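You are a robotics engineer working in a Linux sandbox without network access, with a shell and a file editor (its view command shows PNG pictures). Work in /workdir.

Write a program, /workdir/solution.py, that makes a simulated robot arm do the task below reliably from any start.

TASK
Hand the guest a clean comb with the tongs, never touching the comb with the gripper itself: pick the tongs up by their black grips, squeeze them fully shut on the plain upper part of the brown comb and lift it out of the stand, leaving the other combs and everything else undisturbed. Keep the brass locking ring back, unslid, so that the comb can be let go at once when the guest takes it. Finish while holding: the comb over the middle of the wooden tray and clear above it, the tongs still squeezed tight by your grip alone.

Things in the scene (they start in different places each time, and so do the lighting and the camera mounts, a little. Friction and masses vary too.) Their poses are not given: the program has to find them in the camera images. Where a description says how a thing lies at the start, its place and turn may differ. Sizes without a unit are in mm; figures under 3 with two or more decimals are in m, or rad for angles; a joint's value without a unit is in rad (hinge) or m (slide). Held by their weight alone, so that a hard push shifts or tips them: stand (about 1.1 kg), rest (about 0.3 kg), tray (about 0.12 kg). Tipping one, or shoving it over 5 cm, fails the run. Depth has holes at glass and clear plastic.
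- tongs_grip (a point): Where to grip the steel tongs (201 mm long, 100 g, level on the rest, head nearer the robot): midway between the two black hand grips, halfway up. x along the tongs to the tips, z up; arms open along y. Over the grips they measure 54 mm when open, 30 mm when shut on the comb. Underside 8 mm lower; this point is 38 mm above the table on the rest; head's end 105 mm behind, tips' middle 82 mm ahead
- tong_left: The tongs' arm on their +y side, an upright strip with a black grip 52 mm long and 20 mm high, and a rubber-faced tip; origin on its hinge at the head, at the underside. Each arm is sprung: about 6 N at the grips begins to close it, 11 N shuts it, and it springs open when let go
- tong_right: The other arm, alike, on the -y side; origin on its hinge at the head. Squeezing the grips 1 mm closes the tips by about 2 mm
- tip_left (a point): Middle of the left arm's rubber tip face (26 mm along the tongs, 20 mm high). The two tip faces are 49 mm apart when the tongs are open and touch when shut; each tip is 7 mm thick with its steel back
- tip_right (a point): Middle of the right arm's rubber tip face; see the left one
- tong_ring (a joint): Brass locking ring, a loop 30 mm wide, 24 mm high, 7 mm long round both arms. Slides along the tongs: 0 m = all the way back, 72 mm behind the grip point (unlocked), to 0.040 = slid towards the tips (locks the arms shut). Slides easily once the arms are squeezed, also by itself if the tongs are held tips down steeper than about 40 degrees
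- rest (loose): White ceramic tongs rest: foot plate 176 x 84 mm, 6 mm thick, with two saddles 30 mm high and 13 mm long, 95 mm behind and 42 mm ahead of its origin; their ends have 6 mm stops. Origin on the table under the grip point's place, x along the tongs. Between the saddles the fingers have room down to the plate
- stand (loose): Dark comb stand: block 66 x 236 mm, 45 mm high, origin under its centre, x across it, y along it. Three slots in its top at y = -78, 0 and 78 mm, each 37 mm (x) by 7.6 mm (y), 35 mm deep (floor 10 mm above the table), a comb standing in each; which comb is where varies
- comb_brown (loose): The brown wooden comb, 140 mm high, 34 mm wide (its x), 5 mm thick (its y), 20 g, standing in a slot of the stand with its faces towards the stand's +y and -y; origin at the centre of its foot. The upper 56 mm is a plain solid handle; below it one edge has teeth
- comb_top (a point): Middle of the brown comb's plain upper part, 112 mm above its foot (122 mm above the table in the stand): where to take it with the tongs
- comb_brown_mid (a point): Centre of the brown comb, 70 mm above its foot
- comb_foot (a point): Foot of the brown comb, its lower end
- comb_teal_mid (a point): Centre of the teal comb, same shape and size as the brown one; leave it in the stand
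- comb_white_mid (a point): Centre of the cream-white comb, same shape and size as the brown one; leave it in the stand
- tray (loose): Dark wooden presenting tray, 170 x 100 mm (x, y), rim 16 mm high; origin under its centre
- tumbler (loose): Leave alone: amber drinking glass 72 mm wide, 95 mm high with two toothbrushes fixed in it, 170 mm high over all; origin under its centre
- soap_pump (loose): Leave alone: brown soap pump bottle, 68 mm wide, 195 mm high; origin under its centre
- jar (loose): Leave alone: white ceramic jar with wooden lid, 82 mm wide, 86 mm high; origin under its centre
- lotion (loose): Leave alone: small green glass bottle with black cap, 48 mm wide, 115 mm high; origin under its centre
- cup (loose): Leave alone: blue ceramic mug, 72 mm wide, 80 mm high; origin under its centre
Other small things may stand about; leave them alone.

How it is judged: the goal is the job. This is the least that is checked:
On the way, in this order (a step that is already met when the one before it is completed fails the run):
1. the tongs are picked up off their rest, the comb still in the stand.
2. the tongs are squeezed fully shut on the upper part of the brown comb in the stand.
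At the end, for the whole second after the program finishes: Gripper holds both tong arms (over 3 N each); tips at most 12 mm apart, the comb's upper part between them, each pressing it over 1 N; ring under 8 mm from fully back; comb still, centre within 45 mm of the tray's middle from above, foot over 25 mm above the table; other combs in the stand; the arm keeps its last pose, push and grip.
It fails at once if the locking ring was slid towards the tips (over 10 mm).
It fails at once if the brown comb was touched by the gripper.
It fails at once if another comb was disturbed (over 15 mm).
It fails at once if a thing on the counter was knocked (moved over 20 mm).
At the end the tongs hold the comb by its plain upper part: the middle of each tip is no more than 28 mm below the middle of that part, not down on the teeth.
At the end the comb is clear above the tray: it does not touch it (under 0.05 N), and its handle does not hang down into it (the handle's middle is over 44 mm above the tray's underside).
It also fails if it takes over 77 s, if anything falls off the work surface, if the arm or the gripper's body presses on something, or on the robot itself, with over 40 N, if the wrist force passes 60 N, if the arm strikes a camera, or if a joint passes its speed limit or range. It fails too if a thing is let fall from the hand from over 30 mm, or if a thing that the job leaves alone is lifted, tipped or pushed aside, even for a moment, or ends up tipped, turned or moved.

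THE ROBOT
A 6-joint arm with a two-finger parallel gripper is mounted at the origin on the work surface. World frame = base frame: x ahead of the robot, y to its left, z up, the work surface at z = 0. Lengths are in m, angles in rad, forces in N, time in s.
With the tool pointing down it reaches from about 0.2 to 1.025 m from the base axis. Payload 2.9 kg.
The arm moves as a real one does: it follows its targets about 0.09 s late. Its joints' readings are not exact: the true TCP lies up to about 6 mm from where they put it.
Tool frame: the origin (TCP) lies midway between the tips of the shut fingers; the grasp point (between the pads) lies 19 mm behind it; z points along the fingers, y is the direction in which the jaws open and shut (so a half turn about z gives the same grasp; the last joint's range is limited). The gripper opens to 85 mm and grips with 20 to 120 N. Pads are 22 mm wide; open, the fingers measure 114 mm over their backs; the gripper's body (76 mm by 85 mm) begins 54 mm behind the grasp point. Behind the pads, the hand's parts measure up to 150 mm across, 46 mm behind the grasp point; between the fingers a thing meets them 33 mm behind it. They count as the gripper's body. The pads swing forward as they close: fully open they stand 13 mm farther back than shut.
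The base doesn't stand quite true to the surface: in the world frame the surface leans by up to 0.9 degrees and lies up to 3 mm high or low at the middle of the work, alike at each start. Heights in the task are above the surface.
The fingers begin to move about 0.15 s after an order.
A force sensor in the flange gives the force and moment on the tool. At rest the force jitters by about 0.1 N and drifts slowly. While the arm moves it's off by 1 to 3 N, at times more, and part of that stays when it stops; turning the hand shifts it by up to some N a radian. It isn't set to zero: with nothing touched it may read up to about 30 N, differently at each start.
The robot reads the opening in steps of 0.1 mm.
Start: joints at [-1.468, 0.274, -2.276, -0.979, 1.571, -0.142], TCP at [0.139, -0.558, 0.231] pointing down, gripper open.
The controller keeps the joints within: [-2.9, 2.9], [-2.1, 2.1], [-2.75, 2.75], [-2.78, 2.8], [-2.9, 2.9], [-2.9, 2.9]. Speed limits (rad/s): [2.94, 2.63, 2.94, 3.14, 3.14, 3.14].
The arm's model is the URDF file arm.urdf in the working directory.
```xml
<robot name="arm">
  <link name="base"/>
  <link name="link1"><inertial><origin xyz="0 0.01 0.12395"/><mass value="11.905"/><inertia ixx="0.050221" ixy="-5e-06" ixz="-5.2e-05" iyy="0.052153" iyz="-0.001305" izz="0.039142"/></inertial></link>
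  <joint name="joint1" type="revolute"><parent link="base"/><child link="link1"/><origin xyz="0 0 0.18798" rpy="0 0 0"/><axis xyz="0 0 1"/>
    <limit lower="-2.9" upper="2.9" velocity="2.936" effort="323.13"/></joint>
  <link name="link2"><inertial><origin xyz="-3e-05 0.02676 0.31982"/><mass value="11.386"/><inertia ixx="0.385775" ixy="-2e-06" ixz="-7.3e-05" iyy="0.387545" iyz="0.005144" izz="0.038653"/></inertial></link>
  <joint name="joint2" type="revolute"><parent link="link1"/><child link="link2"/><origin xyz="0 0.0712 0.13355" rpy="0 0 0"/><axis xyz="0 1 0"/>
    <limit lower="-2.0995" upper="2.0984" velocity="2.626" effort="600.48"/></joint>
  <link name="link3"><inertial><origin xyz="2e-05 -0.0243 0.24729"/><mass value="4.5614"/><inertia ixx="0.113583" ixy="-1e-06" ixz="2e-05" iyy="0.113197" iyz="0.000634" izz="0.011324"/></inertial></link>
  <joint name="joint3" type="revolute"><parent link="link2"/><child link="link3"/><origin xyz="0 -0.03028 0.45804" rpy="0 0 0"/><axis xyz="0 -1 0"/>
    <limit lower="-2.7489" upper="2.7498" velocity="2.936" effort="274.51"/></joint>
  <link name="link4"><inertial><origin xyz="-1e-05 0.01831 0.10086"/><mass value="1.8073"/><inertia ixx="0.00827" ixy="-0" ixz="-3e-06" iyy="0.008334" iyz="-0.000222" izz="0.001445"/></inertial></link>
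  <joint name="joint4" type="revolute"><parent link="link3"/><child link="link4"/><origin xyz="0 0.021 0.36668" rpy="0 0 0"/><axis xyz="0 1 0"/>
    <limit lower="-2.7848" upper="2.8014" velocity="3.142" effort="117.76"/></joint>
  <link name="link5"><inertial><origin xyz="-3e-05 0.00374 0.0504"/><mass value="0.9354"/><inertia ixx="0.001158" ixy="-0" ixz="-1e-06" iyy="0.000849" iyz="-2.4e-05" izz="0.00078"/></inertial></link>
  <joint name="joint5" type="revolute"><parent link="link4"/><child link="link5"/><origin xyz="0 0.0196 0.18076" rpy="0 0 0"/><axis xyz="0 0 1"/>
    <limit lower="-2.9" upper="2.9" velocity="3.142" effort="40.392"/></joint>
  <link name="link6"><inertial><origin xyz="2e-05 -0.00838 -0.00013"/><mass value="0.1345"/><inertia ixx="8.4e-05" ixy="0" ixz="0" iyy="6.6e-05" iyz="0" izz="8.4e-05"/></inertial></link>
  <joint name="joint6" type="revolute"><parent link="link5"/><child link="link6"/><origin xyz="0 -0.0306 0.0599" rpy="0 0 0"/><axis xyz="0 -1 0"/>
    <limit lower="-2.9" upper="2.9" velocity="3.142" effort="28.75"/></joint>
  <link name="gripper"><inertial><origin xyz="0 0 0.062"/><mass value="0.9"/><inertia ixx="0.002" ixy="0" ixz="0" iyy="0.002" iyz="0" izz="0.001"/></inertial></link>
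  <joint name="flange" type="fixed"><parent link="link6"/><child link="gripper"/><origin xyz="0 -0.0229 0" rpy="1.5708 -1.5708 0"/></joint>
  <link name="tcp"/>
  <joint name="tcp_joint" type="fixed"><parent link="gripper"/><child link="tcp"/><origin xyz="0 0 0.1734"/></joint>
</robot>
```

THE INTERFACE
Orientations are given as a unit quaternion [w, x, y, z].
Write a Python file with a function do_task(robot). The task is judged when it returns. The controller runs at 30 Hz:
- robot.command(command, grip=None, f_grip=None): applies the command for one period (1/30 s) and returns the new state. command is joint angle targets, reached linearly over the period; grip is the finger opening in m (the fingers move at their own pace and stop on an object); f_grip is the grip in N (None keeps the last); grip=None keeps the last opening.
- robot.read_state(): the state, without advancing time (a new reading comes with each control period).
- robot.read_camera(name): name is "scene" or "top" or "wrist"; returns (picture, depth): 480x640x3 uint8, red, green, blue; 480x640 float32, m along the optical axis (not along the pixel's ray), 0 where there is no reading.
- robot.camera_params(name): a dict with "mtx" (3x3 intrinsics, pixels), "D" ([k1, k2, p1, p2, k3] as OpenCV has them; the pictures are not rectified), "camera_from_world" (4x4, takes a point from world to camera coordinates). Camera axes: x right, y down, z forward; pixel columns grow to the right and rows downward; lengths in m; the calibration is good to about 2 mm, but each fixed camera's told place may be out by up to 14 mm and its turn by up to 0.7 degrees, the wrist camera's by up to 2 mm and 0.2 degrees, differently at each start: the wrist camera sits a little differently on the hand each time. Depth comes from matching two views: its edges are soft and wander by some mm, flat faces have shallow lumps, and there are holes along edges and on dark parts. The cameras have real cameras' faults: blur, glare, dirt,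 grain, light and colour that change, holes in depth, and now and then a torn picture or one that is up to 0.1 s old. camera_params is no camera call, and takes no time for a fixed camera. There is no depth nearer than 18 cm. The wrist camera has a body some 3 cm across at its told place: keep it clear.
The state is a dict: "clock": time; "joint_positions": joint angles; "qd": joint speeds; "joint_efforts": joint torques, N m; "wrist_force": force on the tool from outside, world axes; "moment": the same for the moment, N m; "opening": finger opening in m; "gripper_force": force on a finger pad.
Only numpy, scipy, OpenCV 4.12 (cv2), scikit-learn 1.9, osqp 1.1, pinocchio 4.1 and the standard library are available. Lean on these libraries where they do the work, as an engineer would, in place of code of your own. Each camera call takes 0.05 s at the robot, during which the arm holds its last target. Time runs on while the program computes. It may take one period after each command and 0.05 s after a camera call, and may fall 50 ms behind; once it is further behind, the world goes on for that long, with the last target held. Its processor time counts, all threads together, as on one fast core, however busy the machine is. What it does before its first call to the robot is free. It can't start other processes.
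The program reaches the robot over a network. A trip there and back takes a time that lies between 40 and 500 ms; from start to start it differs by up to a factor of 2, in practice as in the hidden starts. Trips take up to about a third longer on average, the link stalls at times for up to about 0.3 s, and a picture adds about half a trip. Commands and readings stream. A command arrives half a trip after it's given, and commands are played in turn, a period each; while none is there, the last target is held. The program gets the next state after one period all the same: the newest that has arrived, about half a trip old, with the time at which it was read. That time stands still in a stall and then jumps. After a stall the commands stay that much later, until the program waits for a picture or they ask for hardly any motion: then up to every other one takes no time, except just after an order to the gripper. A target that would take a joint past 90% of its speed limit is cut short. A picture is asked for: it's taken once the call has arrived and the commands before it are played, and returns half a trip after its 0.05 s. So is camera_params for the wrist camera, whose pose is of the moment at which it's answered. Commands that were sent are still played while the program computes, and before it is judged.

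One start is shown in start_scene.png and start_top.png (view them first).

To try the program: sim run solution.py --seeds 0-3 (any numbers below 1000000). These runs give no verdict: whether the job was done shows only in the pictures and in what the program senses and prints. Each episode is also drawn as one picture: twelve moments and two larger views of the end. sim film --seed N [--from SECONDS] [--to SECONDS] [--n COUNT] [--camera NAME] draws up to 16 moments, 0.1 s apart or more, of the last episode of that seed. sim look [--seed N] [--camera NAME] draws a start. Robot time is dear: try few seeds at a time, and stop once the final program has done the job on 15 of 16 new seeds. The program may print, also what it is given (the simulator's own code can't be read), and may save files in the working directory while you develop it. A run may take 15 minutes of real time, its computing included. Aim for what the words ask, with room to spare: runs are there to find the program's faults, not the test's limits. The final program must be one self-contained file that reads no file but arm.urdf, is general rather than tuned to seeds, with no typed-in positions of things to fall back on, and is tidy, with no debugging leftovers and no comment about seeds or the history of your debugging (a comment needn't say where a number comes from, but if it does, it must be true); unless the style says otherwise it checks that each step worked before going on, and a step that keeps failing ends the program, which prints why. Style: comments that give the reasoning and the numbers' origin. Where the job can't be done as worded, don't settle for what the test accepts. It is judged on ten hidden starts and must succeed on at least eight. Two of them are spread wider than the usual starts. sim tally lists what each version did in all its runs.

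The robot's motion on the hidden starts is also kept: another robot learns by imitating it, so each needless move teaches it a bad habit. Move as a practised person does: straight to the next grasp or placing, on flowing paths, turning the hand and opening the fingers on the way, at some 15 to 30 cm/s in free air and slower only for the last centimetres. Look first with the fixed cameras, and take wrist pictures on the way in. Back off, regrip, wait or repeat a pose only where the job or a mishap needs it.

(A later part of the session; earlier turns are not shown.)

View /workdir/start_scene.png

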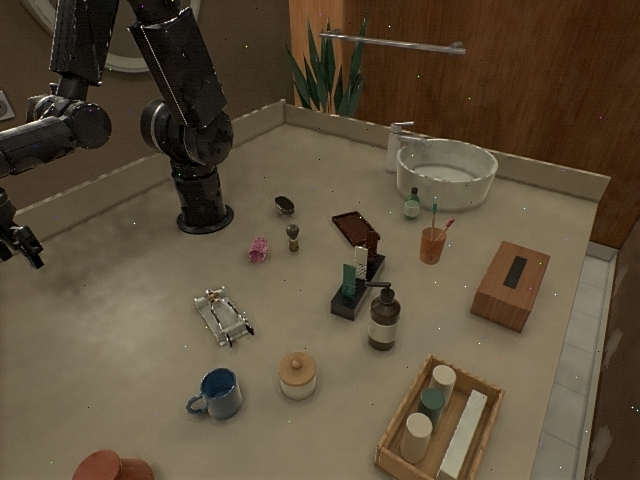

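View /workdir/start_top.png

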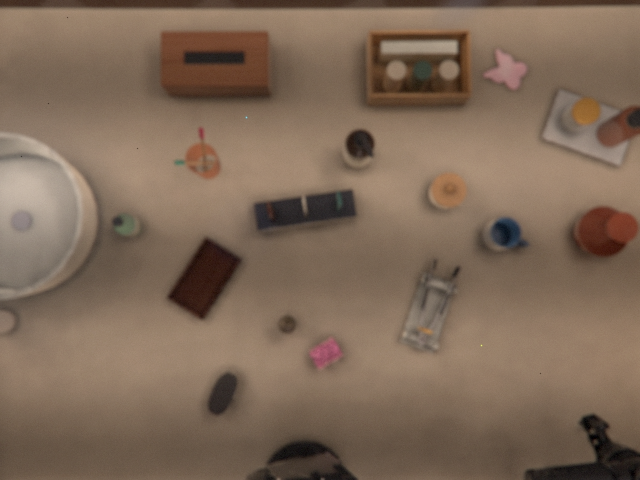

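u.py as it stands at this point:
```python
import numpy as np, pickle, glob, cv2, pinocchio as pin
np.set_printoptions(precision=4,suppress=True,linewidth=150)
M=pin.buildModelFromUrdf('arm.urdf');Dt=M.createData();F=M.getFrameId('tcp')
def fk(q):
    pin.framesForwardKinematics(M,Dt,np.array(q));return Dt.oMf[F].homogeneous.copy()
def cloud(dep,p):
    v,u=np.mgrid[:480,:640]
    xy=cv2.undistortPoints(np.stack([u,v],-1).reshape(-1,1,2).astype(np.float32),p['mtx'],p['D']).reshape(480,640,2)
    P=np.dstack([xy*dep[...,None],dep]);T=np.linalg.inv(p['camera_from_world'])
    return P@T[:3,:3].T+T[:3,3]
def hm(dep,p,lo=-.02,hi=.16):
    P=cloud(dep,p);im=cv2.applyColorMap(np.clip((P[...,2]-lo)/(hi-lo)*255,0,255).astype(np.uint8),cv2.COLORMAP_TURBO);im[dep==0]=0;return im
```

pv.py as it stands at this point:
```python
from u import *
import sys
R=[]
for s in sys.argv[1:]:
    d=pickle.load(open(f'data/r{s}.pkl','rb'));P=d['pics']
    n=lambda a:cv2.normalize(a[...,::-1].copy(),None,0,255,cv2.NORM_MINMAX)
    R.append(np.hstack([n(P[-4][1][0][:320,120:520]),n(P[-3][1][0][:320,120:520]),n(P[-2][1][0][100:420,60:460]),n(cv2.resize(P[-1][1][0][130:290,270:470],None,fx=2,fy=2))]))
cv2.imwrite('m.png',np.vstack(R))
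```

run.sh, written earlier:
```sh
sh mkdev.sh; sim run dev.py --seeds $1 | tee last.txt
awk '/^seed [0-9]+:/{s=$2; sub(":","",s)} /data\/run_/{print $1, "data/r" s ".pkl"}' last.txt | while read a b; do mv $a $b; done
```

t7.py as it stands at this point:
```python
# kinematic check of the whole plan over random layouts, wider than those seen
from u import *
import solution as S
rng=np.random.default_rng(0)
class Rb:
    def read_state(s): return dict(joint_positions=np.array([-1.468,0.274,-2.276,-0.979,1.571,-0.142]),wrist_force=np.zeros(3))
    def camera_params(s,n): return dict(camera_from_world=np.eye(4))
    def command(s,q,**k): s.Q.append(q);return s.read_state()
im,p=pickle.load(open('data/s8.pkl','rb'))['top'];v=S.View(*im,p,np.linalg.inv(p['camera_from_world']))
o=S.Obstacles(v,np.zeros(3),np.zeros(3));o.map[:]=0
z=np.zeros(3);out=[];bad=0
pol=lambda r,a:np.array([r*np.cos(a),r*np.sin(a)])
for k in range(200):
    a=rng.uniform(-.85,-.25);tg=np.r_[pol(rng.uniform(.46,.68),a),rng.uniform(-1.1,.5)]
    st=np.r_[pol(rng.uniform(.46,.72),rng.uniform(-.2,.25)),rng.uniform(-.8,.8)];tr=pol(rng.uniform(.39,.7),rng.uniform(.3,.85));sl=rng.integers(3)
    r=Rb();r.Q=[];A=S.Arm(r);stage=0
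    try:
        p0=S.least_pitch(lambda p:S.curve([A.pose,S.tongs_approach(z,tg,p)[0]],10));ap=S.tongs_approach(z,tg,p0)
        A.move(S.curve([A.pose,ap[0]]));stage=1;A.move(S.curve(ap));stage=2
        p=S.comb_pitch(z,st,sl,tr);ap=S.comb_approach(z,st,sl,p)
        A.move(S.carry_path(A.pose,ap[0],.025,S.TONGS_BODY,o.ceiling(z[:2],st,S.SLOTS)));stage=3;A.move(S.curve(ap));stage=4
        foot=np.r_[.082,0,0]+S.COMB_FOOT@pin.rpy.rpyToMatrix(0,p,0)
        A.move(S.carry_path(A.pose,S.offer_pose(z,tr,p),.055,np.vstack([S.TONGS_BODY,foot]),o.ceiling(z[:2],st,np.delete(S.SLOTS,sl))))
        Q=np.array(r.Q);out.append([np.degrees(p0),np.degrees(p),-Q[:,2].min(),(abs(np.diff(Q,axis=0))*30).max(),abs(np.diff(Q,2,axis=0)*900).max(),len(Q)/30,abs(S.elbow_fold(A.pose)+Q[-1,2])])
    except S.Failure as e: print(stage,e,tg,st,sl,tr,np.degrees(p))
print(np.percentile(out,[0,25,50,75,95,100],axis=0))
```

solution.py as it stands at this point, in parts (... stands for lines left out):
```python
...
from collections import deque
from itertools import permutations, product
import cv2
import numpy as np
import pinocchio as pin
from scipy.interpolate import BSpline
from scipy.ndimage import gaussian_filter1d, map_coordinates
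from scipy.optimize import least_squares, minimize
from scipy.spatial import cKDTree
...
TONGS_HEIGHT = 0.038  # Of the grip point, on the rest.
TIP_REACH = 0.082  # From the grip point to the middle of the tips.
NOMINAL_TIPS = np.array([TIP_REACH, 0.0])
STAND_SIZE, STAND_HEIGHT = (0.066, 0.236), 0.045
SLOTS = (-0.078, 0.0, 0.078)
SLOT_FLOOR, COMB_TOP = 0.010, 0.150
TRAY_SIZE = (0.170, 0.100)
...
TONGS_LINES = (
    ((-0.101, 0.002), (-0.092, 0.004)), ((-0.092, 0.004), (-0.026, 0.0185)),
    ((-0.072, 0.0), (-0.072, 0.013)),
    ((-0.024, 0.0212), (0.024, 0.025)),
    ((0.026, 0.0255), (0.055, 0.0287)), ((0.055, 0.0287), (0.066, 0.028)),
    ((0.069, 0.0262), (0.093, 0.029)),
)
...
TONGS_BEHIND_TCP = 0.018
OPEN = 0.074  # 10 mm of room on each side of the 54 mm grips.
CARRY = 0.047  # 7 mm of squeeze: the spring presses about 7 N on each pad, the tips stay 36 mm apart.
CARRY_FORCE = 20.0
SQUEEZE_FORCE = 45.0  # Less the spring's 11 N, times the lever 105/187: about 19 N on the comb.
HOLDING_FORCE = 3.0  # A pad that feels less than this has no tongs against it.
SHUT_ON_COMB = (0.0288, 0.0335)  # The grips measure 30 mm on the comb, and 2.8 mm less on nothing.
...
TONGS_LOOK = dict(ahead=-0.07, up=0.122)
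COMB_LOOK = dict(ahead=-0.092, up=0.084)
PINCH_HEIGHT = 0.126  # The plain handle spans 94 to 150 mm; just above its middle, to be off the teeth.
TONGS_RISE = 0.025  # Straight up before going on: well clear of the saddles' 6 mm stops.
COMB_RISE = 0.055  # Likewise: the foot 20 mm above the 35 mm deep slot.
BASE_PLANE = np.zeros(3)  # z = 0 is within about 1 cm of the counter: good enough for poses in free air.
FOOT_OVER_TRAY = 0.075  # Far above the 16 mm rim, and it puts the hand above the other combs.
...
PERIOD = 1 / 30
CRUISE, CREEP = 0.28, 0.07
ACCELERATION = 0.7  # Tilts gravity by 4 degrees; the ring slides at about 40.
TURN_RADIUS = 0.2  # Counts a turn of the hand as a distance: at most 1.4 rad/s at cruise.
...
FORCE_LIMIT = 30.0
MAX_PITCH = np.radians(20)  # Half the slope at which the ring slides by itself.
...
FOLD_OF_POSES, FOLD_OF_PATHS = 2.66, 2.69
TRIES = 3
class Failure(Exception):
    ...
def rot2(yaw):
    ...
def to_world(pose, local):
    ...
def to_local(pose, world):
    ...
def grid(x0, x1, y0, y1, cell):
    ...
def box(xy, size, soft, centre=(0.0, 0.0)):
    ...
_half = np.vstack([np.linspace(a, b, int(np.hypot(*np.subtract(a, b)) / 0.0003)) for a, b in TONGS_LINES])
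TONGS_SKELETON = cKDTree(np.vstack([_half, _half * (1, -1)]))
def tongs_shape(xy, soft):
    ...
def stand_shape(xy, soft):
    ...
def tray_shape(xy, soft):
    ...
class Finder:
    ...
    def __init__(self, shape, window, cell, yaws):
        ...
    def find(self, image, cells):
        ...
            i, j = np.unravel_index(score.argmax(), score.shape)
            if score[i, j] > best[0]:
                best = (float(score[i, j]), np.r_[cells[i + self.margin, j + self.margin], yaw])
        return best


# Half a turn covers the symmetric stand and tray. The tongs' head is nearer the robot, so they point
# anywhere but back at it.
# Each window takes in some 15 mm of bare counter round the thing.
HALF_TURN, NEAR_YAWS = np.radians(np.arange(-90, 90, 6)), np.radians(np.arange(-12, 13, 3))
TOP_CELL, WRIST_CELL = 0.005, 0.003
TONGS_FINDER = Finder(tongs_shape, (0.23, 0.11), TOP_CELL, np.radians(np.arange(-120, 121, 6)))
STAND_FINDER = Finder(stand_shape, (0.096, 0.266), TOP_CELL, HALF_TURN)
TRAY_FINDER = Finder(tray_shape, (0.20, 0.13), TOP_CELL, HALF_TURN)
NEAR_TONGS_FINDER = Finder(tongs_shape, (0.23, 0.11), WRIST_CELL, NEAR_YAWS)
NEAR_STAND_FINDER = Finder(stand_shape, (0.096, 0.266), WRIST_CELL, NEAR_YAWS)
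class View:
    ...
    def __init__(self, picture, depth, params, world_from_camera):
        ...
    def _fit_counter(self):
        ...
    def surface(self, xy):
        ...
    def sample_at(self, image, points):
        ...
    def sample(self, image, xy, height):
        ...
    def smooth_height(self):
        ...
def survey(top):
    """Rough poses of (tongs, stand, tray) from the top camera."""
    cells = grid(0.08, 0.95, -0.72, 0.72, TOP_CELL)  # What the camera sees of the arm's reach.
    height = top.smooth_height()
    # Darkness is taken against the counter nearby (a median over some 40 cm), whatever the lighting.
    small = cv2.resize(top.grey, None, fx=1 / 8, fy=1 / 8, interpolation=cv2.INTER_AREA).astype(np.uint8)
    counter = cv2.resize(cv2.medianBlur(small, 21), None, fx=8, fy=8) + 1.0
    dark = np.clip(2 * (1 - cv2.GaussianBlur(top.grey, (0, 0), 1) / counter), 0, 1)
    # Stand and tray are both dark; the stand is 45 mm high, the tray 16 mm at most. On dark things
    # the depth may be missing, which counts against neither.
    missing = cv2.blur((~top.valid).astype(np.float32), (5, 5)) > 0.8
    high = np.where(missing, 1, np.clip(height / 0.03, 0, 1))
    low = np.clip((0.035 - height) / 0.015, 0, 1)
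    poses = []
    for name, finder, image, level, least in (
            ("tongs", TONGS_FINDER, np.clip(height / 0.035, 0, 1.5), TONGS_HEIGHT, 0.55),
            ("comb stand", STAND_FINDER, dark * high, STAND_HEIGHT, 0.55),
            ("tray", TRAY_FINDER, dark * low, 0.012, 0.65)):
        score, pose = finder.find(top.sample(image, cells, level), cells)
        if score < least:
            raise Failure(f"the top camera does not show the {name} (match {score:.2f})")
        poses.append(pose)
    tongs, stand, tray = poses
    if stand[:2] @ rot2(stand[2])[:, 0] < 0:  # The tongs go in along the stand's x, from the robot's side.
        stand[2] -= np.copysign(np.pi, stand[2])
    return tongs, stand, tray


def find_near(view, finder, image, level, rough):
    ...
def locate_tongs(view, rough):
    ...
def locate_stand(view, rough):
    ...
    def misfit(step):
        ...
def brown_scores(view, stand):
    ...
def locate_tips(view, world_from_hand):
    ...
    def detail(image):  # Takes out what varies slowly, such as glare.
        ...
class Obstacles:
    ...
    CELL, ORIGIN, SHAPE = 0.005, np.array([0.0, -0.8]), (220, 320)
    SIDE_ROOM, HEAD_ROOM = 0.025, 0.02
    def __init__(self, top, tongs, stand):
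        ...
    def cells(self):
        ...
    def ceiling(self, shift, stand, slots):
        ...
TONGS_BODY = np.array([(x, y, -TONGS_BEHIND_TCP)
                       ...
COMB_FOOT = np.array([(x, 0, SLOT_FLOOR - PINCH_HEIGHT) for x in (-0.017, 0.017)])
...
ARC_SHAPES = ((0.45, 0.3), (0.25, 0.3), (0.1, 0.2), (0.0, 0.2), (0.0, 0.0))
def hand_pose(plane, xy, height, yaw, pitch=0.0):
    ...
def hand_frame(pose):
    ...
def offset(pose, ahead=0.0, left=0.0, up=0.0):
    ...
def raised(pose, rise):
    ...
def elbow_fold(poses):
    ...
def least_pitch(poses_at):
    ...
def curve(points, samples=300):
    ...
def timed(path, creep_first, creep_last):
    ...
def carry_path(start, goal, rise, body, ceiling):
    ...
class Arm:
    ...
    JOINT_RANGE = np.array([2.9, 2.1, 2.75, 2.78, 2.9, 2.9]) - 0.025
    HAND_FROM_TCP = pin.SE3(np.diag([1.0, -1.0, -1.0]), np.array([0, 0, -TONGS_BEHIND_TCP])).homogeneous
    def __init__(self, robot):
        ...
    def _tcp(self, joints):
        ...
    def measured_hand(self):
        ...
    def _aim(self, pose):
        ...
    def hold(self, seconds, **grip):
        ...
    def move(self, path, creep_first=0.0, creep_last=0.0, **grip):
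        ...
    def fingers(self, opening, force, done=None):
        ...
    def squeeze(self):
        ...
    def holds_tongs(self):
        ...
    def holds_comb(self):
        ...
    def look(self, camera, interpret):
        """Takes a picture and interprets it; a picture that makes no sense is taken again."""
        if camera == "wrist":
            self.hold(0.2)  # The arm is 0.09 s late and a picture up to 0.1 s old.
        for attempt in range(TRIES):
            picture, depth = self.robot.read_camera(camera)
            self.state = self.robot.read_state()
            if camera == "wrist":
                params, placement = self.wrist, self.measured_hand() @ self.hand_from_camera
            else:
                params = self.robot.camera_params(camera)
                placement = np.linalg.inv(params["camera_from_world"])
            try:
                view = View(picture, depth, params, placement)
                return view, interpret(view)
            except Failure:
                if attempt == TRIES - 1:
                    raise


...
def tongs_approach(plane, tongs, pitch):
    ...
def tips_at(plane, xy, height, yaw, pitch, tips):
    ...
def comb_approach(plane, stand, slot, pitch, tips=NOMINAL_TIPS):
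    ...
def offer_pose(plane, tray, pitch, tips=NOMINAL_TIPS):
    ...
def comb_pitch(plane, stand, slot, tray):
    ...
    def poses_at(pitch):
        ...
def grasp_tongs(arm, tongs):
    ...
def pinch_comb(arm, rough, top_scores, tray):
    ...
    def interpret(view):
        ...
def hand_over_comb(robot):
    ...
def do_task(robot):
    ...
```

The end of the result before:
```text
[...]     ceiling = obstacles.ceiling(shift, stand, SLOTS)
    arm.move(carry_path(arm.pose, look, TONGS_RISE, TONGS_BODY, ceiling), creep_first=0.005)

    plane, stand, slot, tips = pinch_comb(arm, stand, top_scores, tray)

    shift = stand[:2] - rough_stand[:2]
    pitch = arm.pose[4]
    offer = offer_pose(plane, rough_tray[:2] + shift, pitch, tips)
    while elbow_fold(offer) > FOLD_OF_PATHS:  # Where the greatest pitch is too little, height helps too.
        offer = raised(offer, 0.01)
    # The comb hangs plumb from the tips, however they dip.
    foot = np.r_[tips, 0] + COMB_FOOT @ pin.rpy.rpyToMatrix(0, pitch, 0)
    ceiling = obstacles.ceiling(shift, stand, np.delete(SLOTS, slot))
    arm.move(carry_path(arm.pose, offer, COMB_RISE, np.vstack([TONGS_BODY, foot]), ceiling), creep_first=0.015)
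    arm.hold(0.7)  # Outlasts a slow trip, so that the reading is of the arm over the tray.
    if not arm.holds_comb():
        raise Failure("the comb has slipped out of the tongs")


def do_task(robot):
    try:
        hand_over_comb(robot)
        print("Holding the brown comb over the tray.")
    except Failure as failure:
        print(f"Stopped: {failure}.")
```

```bash
cd /workdir; python3 - <<'E'
s=open('solution.py').read()
def rep(a,b):
    global s
    assert s.count(a)==1,a
    s=s.replace(a,b)
rep('''            try:
                view = View(''','''            try:
                # Joint friction leaves the hand up to about 3 mm off its target; more means a stale reading.
                if np.linalg.norm(self.measured_hand()[:3, 3] - self.pose[:3]) > 0.006:
                    raise Failure("the arm does not come to rest for a picture")
                view = View(''')
rep('''    poses = []
    for name''','''    # True matches score about 0.75 for the tongs and 0.9 for the others, and clutter mostly under 0.55.
    poses = []
    for name''')
rep('''# anywhere but back at it.
# Each window takes in some 15 mm of bare counter round the thing.''','''# anywhere but back at it. Each window takes in some 15 mm of bare counter round the thing.''')
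open('solution.py','w').write(s)
E
cat > t13.py <<'E'
from u import *
import solution as S
im,p=pickle.load(open('data/s8.pkl','rb'))['top'];top=S.View(*im,p,np.linalg.inv(p['camera_from_world']));cells=S.grid(.25,.75,.1,.55,.005);o=[]
for f in open('l.txt'):
    g=cv2.imread(f.strip(),0).astype(np.float32)
    small = cv2.resize(g, None, fx=1 / 8, fy=1 / 8, interpolation=cv2.INTER_AREA).astype(np.uint8)
    counter = cv2.resize(cv2.medianBlur(small, 21), None, fx=8, fy=8) + 1.0
    dark = np.clip(2 * (1 - cv2.GaussianBlur(g, (0, 0), 1) / counter), 0, 1)
    c=S.grid(.2,.8,0.0,.6,.005);o.append(S.TRAY_FINDER.find(top.sample(dark,c,.012),c)[0])
print(np.round(o,2))
E
python3 t13.py; sh run.sh 2000-2007 | grep -v -e drawn -e data/; python3 ev.py $(seq 2000 2007); python3 pv.py $(seq 2000 2007); python3 -c "
import cv2,numpy as np
a=cv2.imread('m.png')[:,400:];a=np.hstack([a[:1280],a[1280:]]);cv2.imwrite('m.png',cv2.resize(a,None,fx=.8,fy=.8))"
```

View /workdir/m.png

View /workdir/m2.png

```text
[0.95 0.98 0.99 0.95 0.94 0.96 0.96 0.95 0.95 0.93 0.98 0.95 0.94 0.97 0.92 0.95 0.95 0.91 0.97 0.91 0.94 0.96 0.94 0.95 0.96 0.94 0.96 0.92 0.96
 0.95 0.97 0.96 0.96 0.97 0.95 0.96]
seed 2000: ran (16.67 s, 0.65 s of it while the program computed)
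  peaks (forces smoothed over 0.04 s; joint_speed as a share of its limit): {'wrist_N': 11.77, 'joint_speed': 0.32}
  printed:
    Holding the brown comb over the tray.
seed 2001: ran (16.32 s, 0.45 s of it while the program computed)
  peaks (forces smoothed over 0.04 s; joint_speed as a share of its limit): {'wrist_N': 15.3, 'joint_speed': 0.33}
  printed:
    Holding the brown comb over the tray.
seed 2002: ran (16.57 s, 0.61 s of it while the program computed)
  peaks (forces smoothed over 0.04 s; joint_speed as a share of its limit): {'wrist_N': 11.77, 'joint_speed': 0.36}
  printed:
    Holding the brown comb over the tray.
seed 2003: ran (16.57 s, 0.42 s of it while the program computed)
  peaks (forces smoothed over 0.04 s; joint_speed as a share of its limit): {'wrist_N': 14.18, 'joint_speed': 0.4}
  printed:
    Holding the brown comb over the tray.
seed 2004: ran (16.14 s, 0.55 s of it while the program computed)
  peaks (forces smoothed over 0.04 s; joint_speed as a share of its limit): {'wrist_N': 12.02, 'joint_speed': 0.41}
  printed:
    Holding the brown comb over the tray.
seed 2005: ran (16.73 s, 0.6 s of it while the program computed)
  peaks (forces smoothed over 0.04 s; joint_speed as a share of its limit): {'wrist_N': 14.51, 'joint_speed': 0.37}
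  printed:
    Holding the brown comb over the tray.
seed 2006: ran (16.98 s, 0.62 s of it while the program computed)
  peaks (forces smoothed over 0.04 s; joint_speed as a share of its limit): {'wrist_N': 10.7, 'joint_speed': 0.3}
  printed:
    Holding the brown comb over the tray.
seed 2007: ran (16.3 s, 0.4 s of it while the program computed)
  peaks (forces smoothed over 0.04 s; joint_speed as a share of its limit): {'wrist_N': 9.81, 'joint_speed': 0.36}
  printed:
    Holding the brown comb over the tray.
8 run
2000 pics 3 tray off mm [-4.  5.] 0.88 tip h 192 stand moved [-0.  -0.1 -0.3] pinch/lift F lat 2.3 z -1.5..6.2 op 29.9 gf 44 q3 -2.600 T 14.0
2001 pics 3 tray off mm [-4.  2.] 0.77 tip h 195 stand moved [0.6 0.3 1.3] pinch/lift F lat 1.9 z -1.8..4.4 op 30.2 gf 44 q3 -2.541 T 13.8
2002 pics 3 tray off mm [-1.  5.] 0.71 tip h 190 stand moved [-0.7 -0.4  3. ] pinch/lift F lat 2.0 z -1.3..3.6 op 30.1 gf 44 q3 -2.640 T 14.0
2003 pics 3 tray off mm [-1. -4.] 0.81 tip h 193 stand moved [ 0.3 -0.2 -0.2] pinch/lift F lat 2.4 z -2.8..3.8 op 30.5 gf 44 q3 -2.664 T 14.0
2004 pics 3 tray off mm [-1.  8.] 0.57 tip h 196 stand moved [-0.3  0.7  5.4] pinch/lift F lat 3.8 z -2.3..5.0 op 30.1 gf 44 q3 -2.640 T 13.9
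2005 pics 3 tray off mm [-1. -4.] 0.82 tip h 193 stand moved [-0.3 -0.2 -3.7] pinch/lift F lat 3.0 z -2.5..4.9 op 29.8 gf 44 q3 -2.682 T 14.2
2006 pics 3 tray off mm [-4. -1.] 0.70 tip h 194 stand moved [-0.1  0.7  0.6] pinch/lift F lat 2.5 z -2.1..4.8 op 30.5 gf 44 q3 -2.560 T 14.0
2007 pics 3 tray off mm [ 5. -4.] 0.77 tip h 191 stand moved [0.2 0.1 0.1] pinch/lift F lat 2.4 z -2.2..5.4 op 30.6 gf 44 q3 -2.685 T 13.5
[ WARN:0@9.708] global loadsave.cpp:1063 imwrite_ Unsupported depth image for selected encoder is fallbacked to CV_8U.
```

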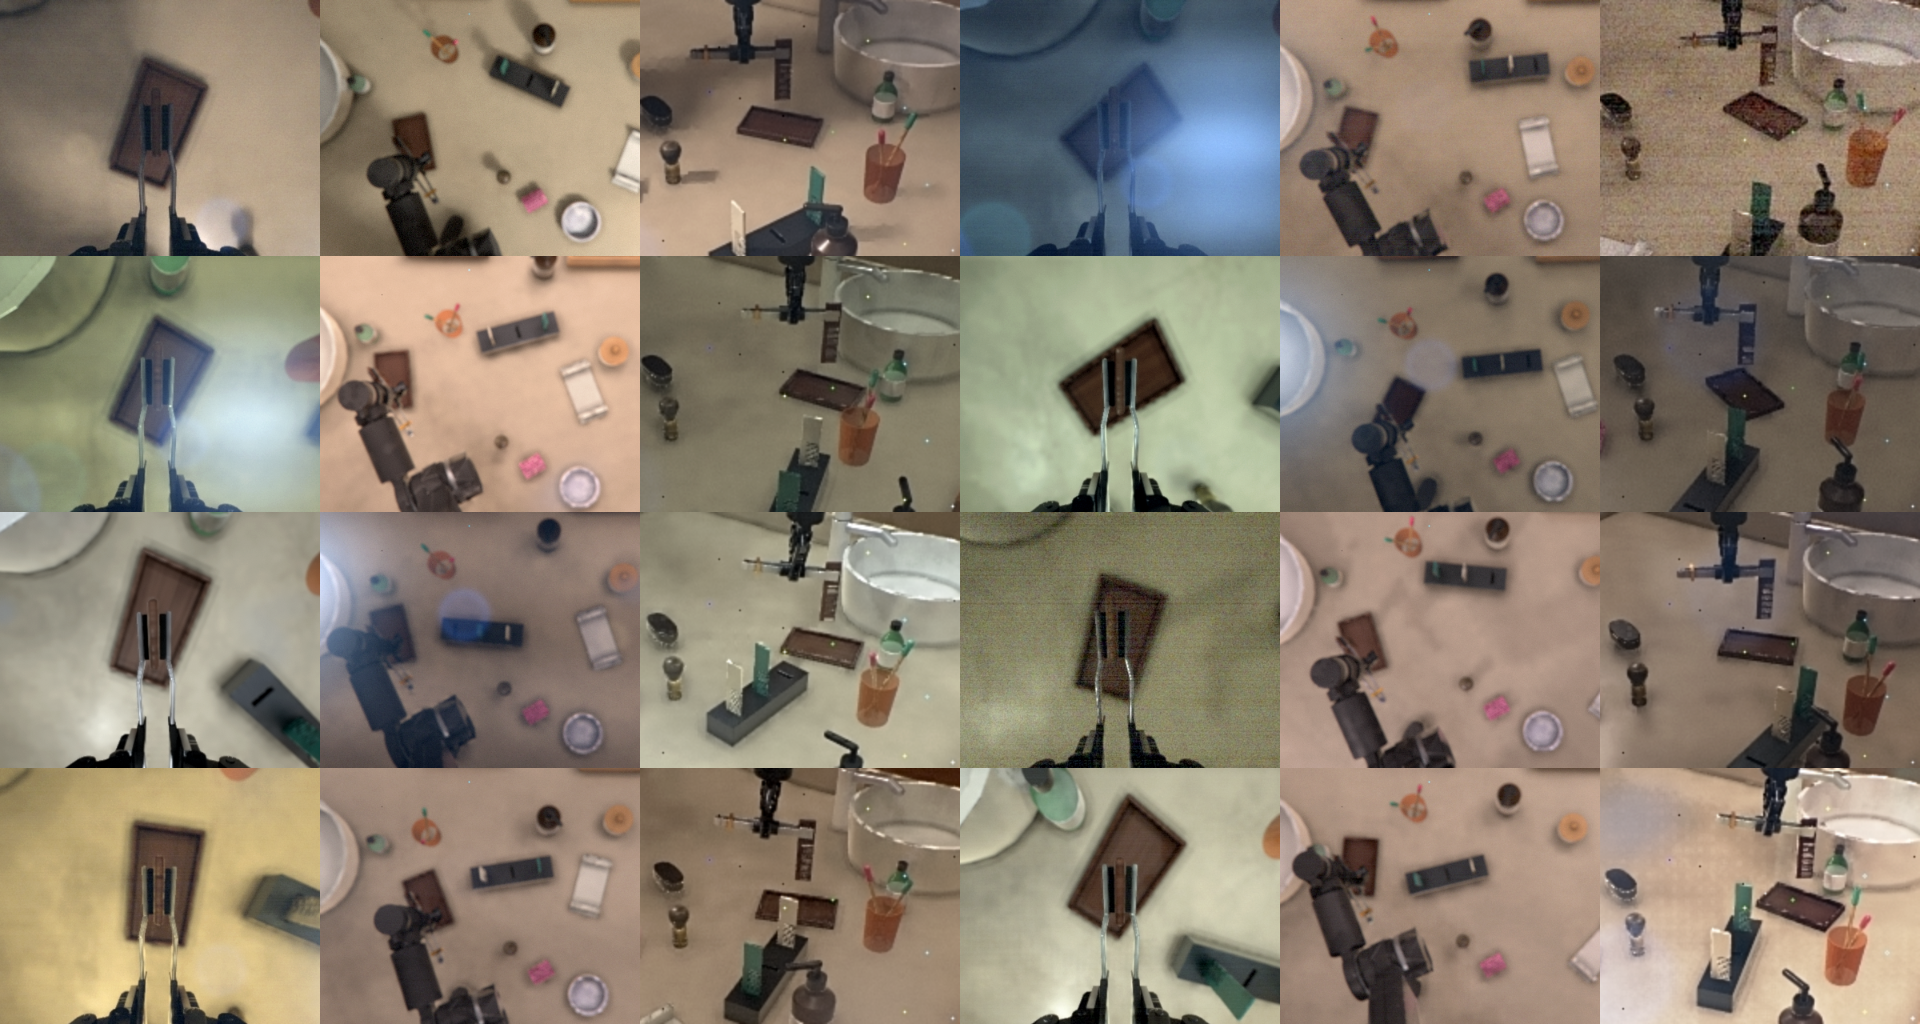

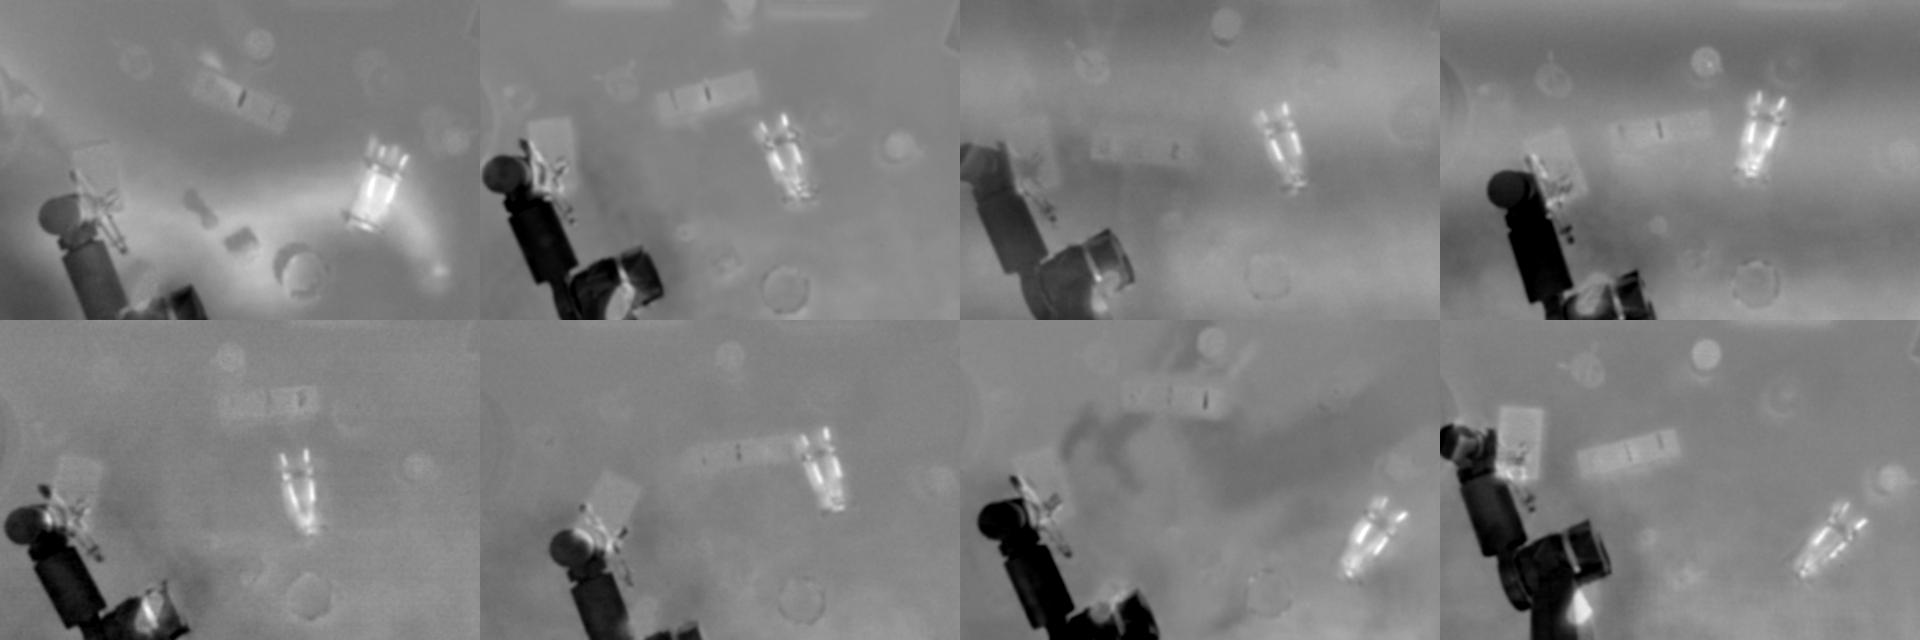

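```bash
cd /workdir; sim run solution.py --seeds 2008-2015 | tee last.txt | grep -v -e drawn -e printed; python3 -c "
import cv2,numpy as np,re
F=re.findall(r'/workdir/pics/\S+png',open('last.txt').read());print(F)
I=[cv2.imread(f) for f in F];R=[np.hstack([i[675:1000,130:470],i[735:1060,660:1110],cv2.resize(i[450:610,990:1150],(325,325))]) for i in I]
cv2.imwrite('m.png',cv2.resize(np.vstack([np.hstack(R[i:i+2]) for i in range(0,len(R),2)]),None,fx=.88,fy=.88))"; sim tally; grep -n -i -e dbg -e seed solution.py; awk 'length>120' solution.py
```

View /workdir/m.png

```text
seed 2008: ran (15.1 s, 0.5 s of it while the program computed)
  peaks (forces smoothed over 0.04 s; joint_speed as a share of its limit): {'wrist_N': 12.04, 'joint_speed': 0.41}
    Holding the brown comb over the tray.
seed 2009: ran (14.97 s, 0.43 s of it while the program computed)
  peaks (forces smoothed over 0.04 s; joint_speed as a share of its limit): {'wrist_N': 11.18, 'joint_speed': 0.47}
    Holding the brown comb over the tray.
seed 2010: ran (14.67 s, 0.39 s of it while the program computed)
  peaks (forces smoothed over 0.04 s; joint_speed as a share of its limit): {'wrist_N': 10.74, 'joint_speed': 0.34}
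    Holding the brown comb over the tray.
seed 2011: ran (14.9 s, 0.47 s of it while the program computed)
  peaks (forces smoothed over 0.04 s; joint_speed as a share of its limit): {'wrist_N': 12.9, 'joint_speed': 0.41}
    Holding the brown comb over the tray.
seed 2012: ran (14.62 s, 0.38 s of it while the program computed)
  peaks (forces smoothed over 0.04 s; joint_speed as a share of its limit): {'wrist_N': 13.59, 'joint_speed': 0.31}
    Holding the brown comb over the tray.
seed 2013: ran (15.05 s, 0.41 s of it while the program computed)
  peaks (forces smoothed over 0.04 s; joint_speed as a share of its limit): {'wrist_N': 14.44, 'joint_speed': 0.41}
    Holding the brown comb over the tray.
seed 2014: ran (15.02 s, 0.44 s of it while the program computed)
  peaks (forces smoothed over 0.04 s; joint_speed as a share of its limit): {'wrist_N': 14.42, 'joint_speed': 0.4}
    Holding the brown comb over the tray.
seed 2015: ran (15.29 s, 0.58 s of it while the program computed)
  peaks (forces smoothed over 0.04 s; joint_speed as a share of its limit): {'wrist_N': 12.18, 'joint_speed': 0.41}
    Holding the brown comb over the tray.
8 run
['/workdir/pics/film_43_2008.png', '/workdir/pics/film_43_2009.png', '/workdir/pics/film_43_2010.png', '/workdir/pics/film_43_2011.png', '/workdir/pics/film_43_2012.png', '/workdir/pics/film_43_2013.png', '/workdir/pics/film_43_2014.png', '/workdir/pics/film_43_2015.png']
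version 1, cap.py: 2 runs, on seeds 0-1; peak wrist force 0 N, highest fall 0 mm, largest shift of a thing to be left alone 0 mm
version 2, cap.py: 8 runs, on seeds 2-9; peak wrist force 0 N, highest fall 0 mm, largest shift of a thing to be left alone 0 mm
version 3, ex.py: 2 runs, on seeds 8-9; peak wrist force 2 N, highest fall 0 mm, largest shift of a thing to be left alone 0 mm
version 4, dev.py: 1 runs, on seeds 8; peak wrist force 12 N, highest fall 3 mm, largest shift of a thing to be left alone 2 mm
version 5, dev.py: 4 runs, on seeds 0-3; peak wrist force 16 N, highest fall 0 mm, largest shift of a thing to be left alone 0 mm
version 6, dev.py: 4 runs, on seeds 1-3,107; peak wrist force 14 N, highest fall 1 mm, largest shift of a thing to be left alone 8 mm
version 7, ringtest.py: 1 runs, on seeds 4; peak wrist force 13 N, highest fall 0 mm, largest shift of a thing to be left alone 0 mm
version 8, dev.py: 4 runs, on seeds 1,102,114,125; peak wrist force 15 N, highest fall 0 mm, largest shift of a thing to be left alone 3 mm
version 9, fault.py: 1 runs, on seeds 5; peak wrist force 11 N, highest fall 0 mm, largest shift of a thing to be left alone 1 mm
version 10, dev.py: 8 runs, on seeds 2000-2007; peak wrist force 15 N, highest fall 2 mm, largest shift of a thing to be left alone 2 mm
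version 11, solution.py as it stands: 8 runs, on seeds 2008-2015; peak wrist force 14 N, highest fall 1 mm, largest shift of a thing to be left alone 2 mm
```

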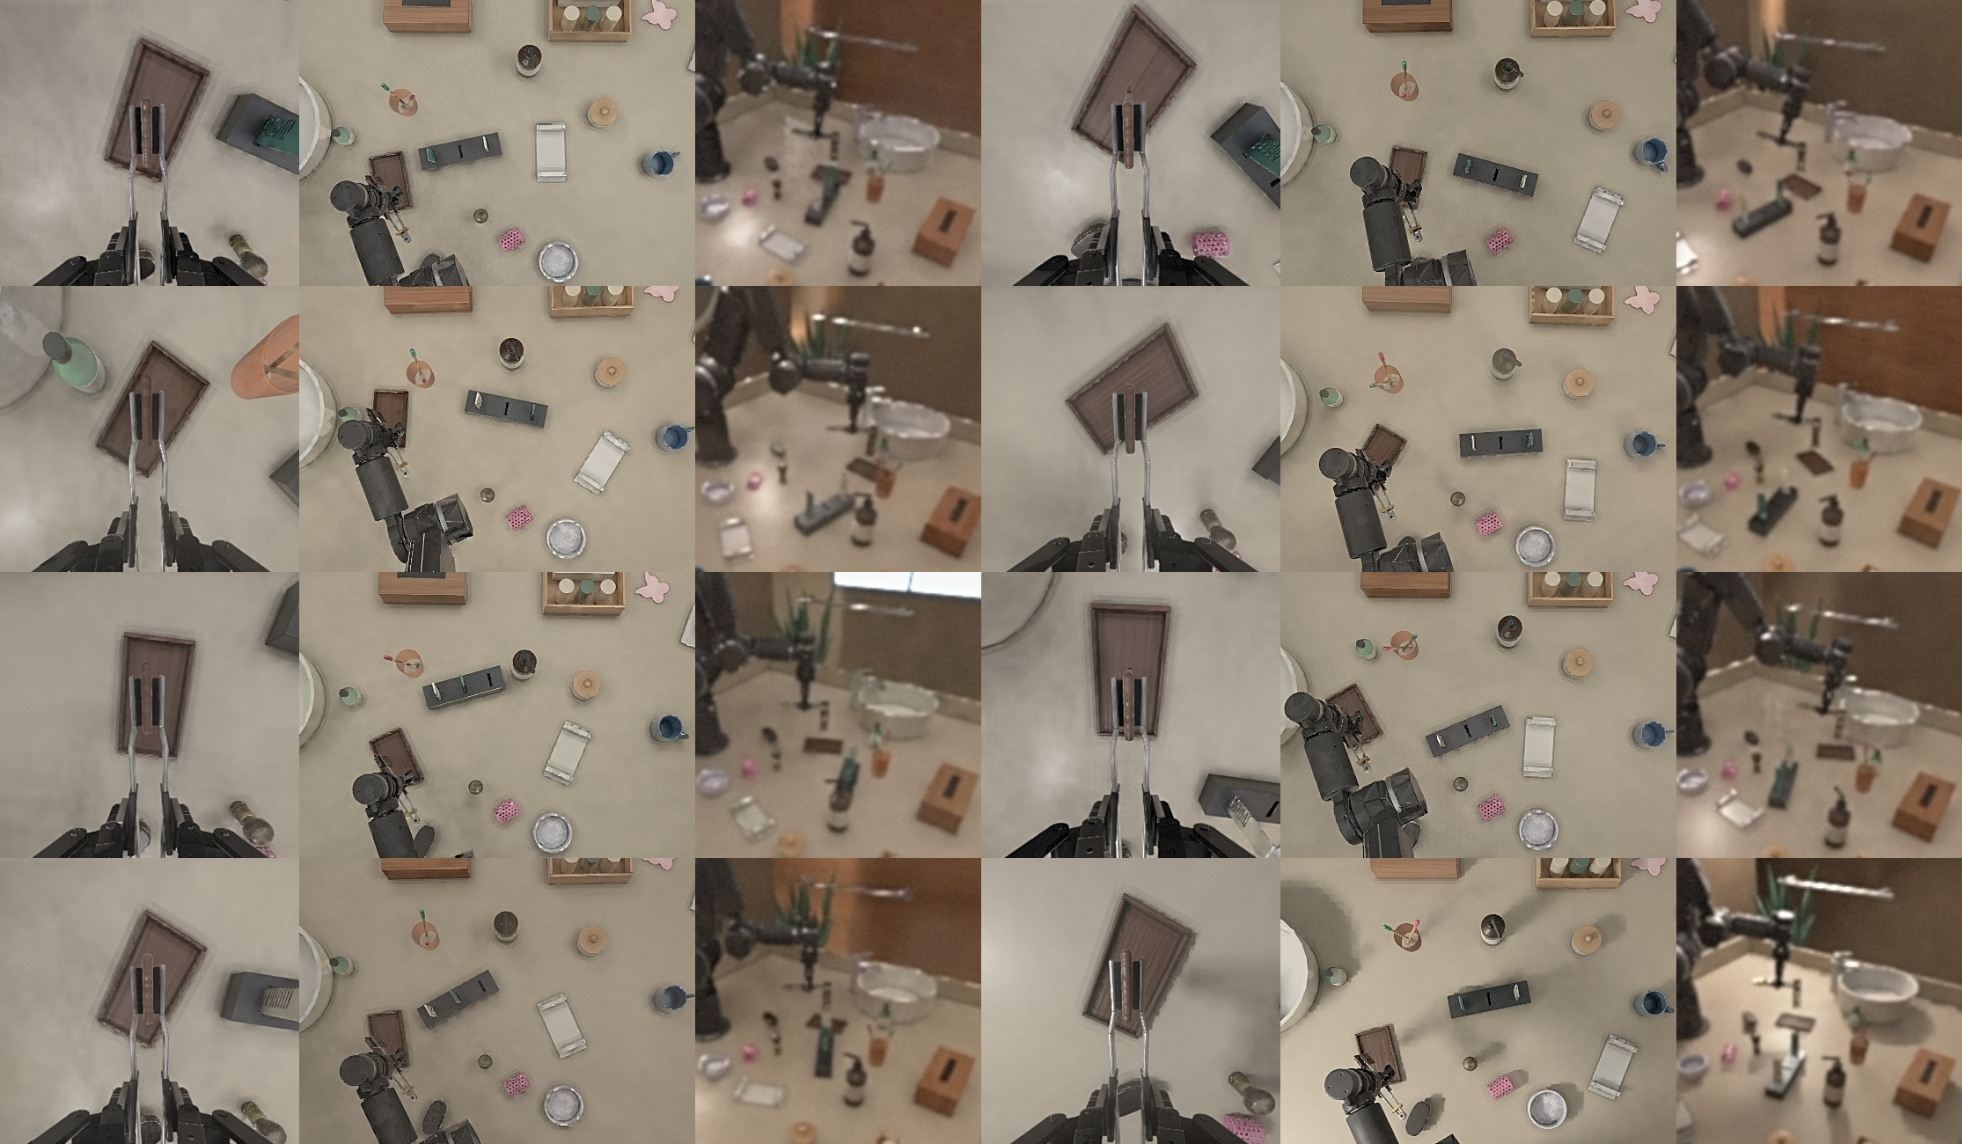

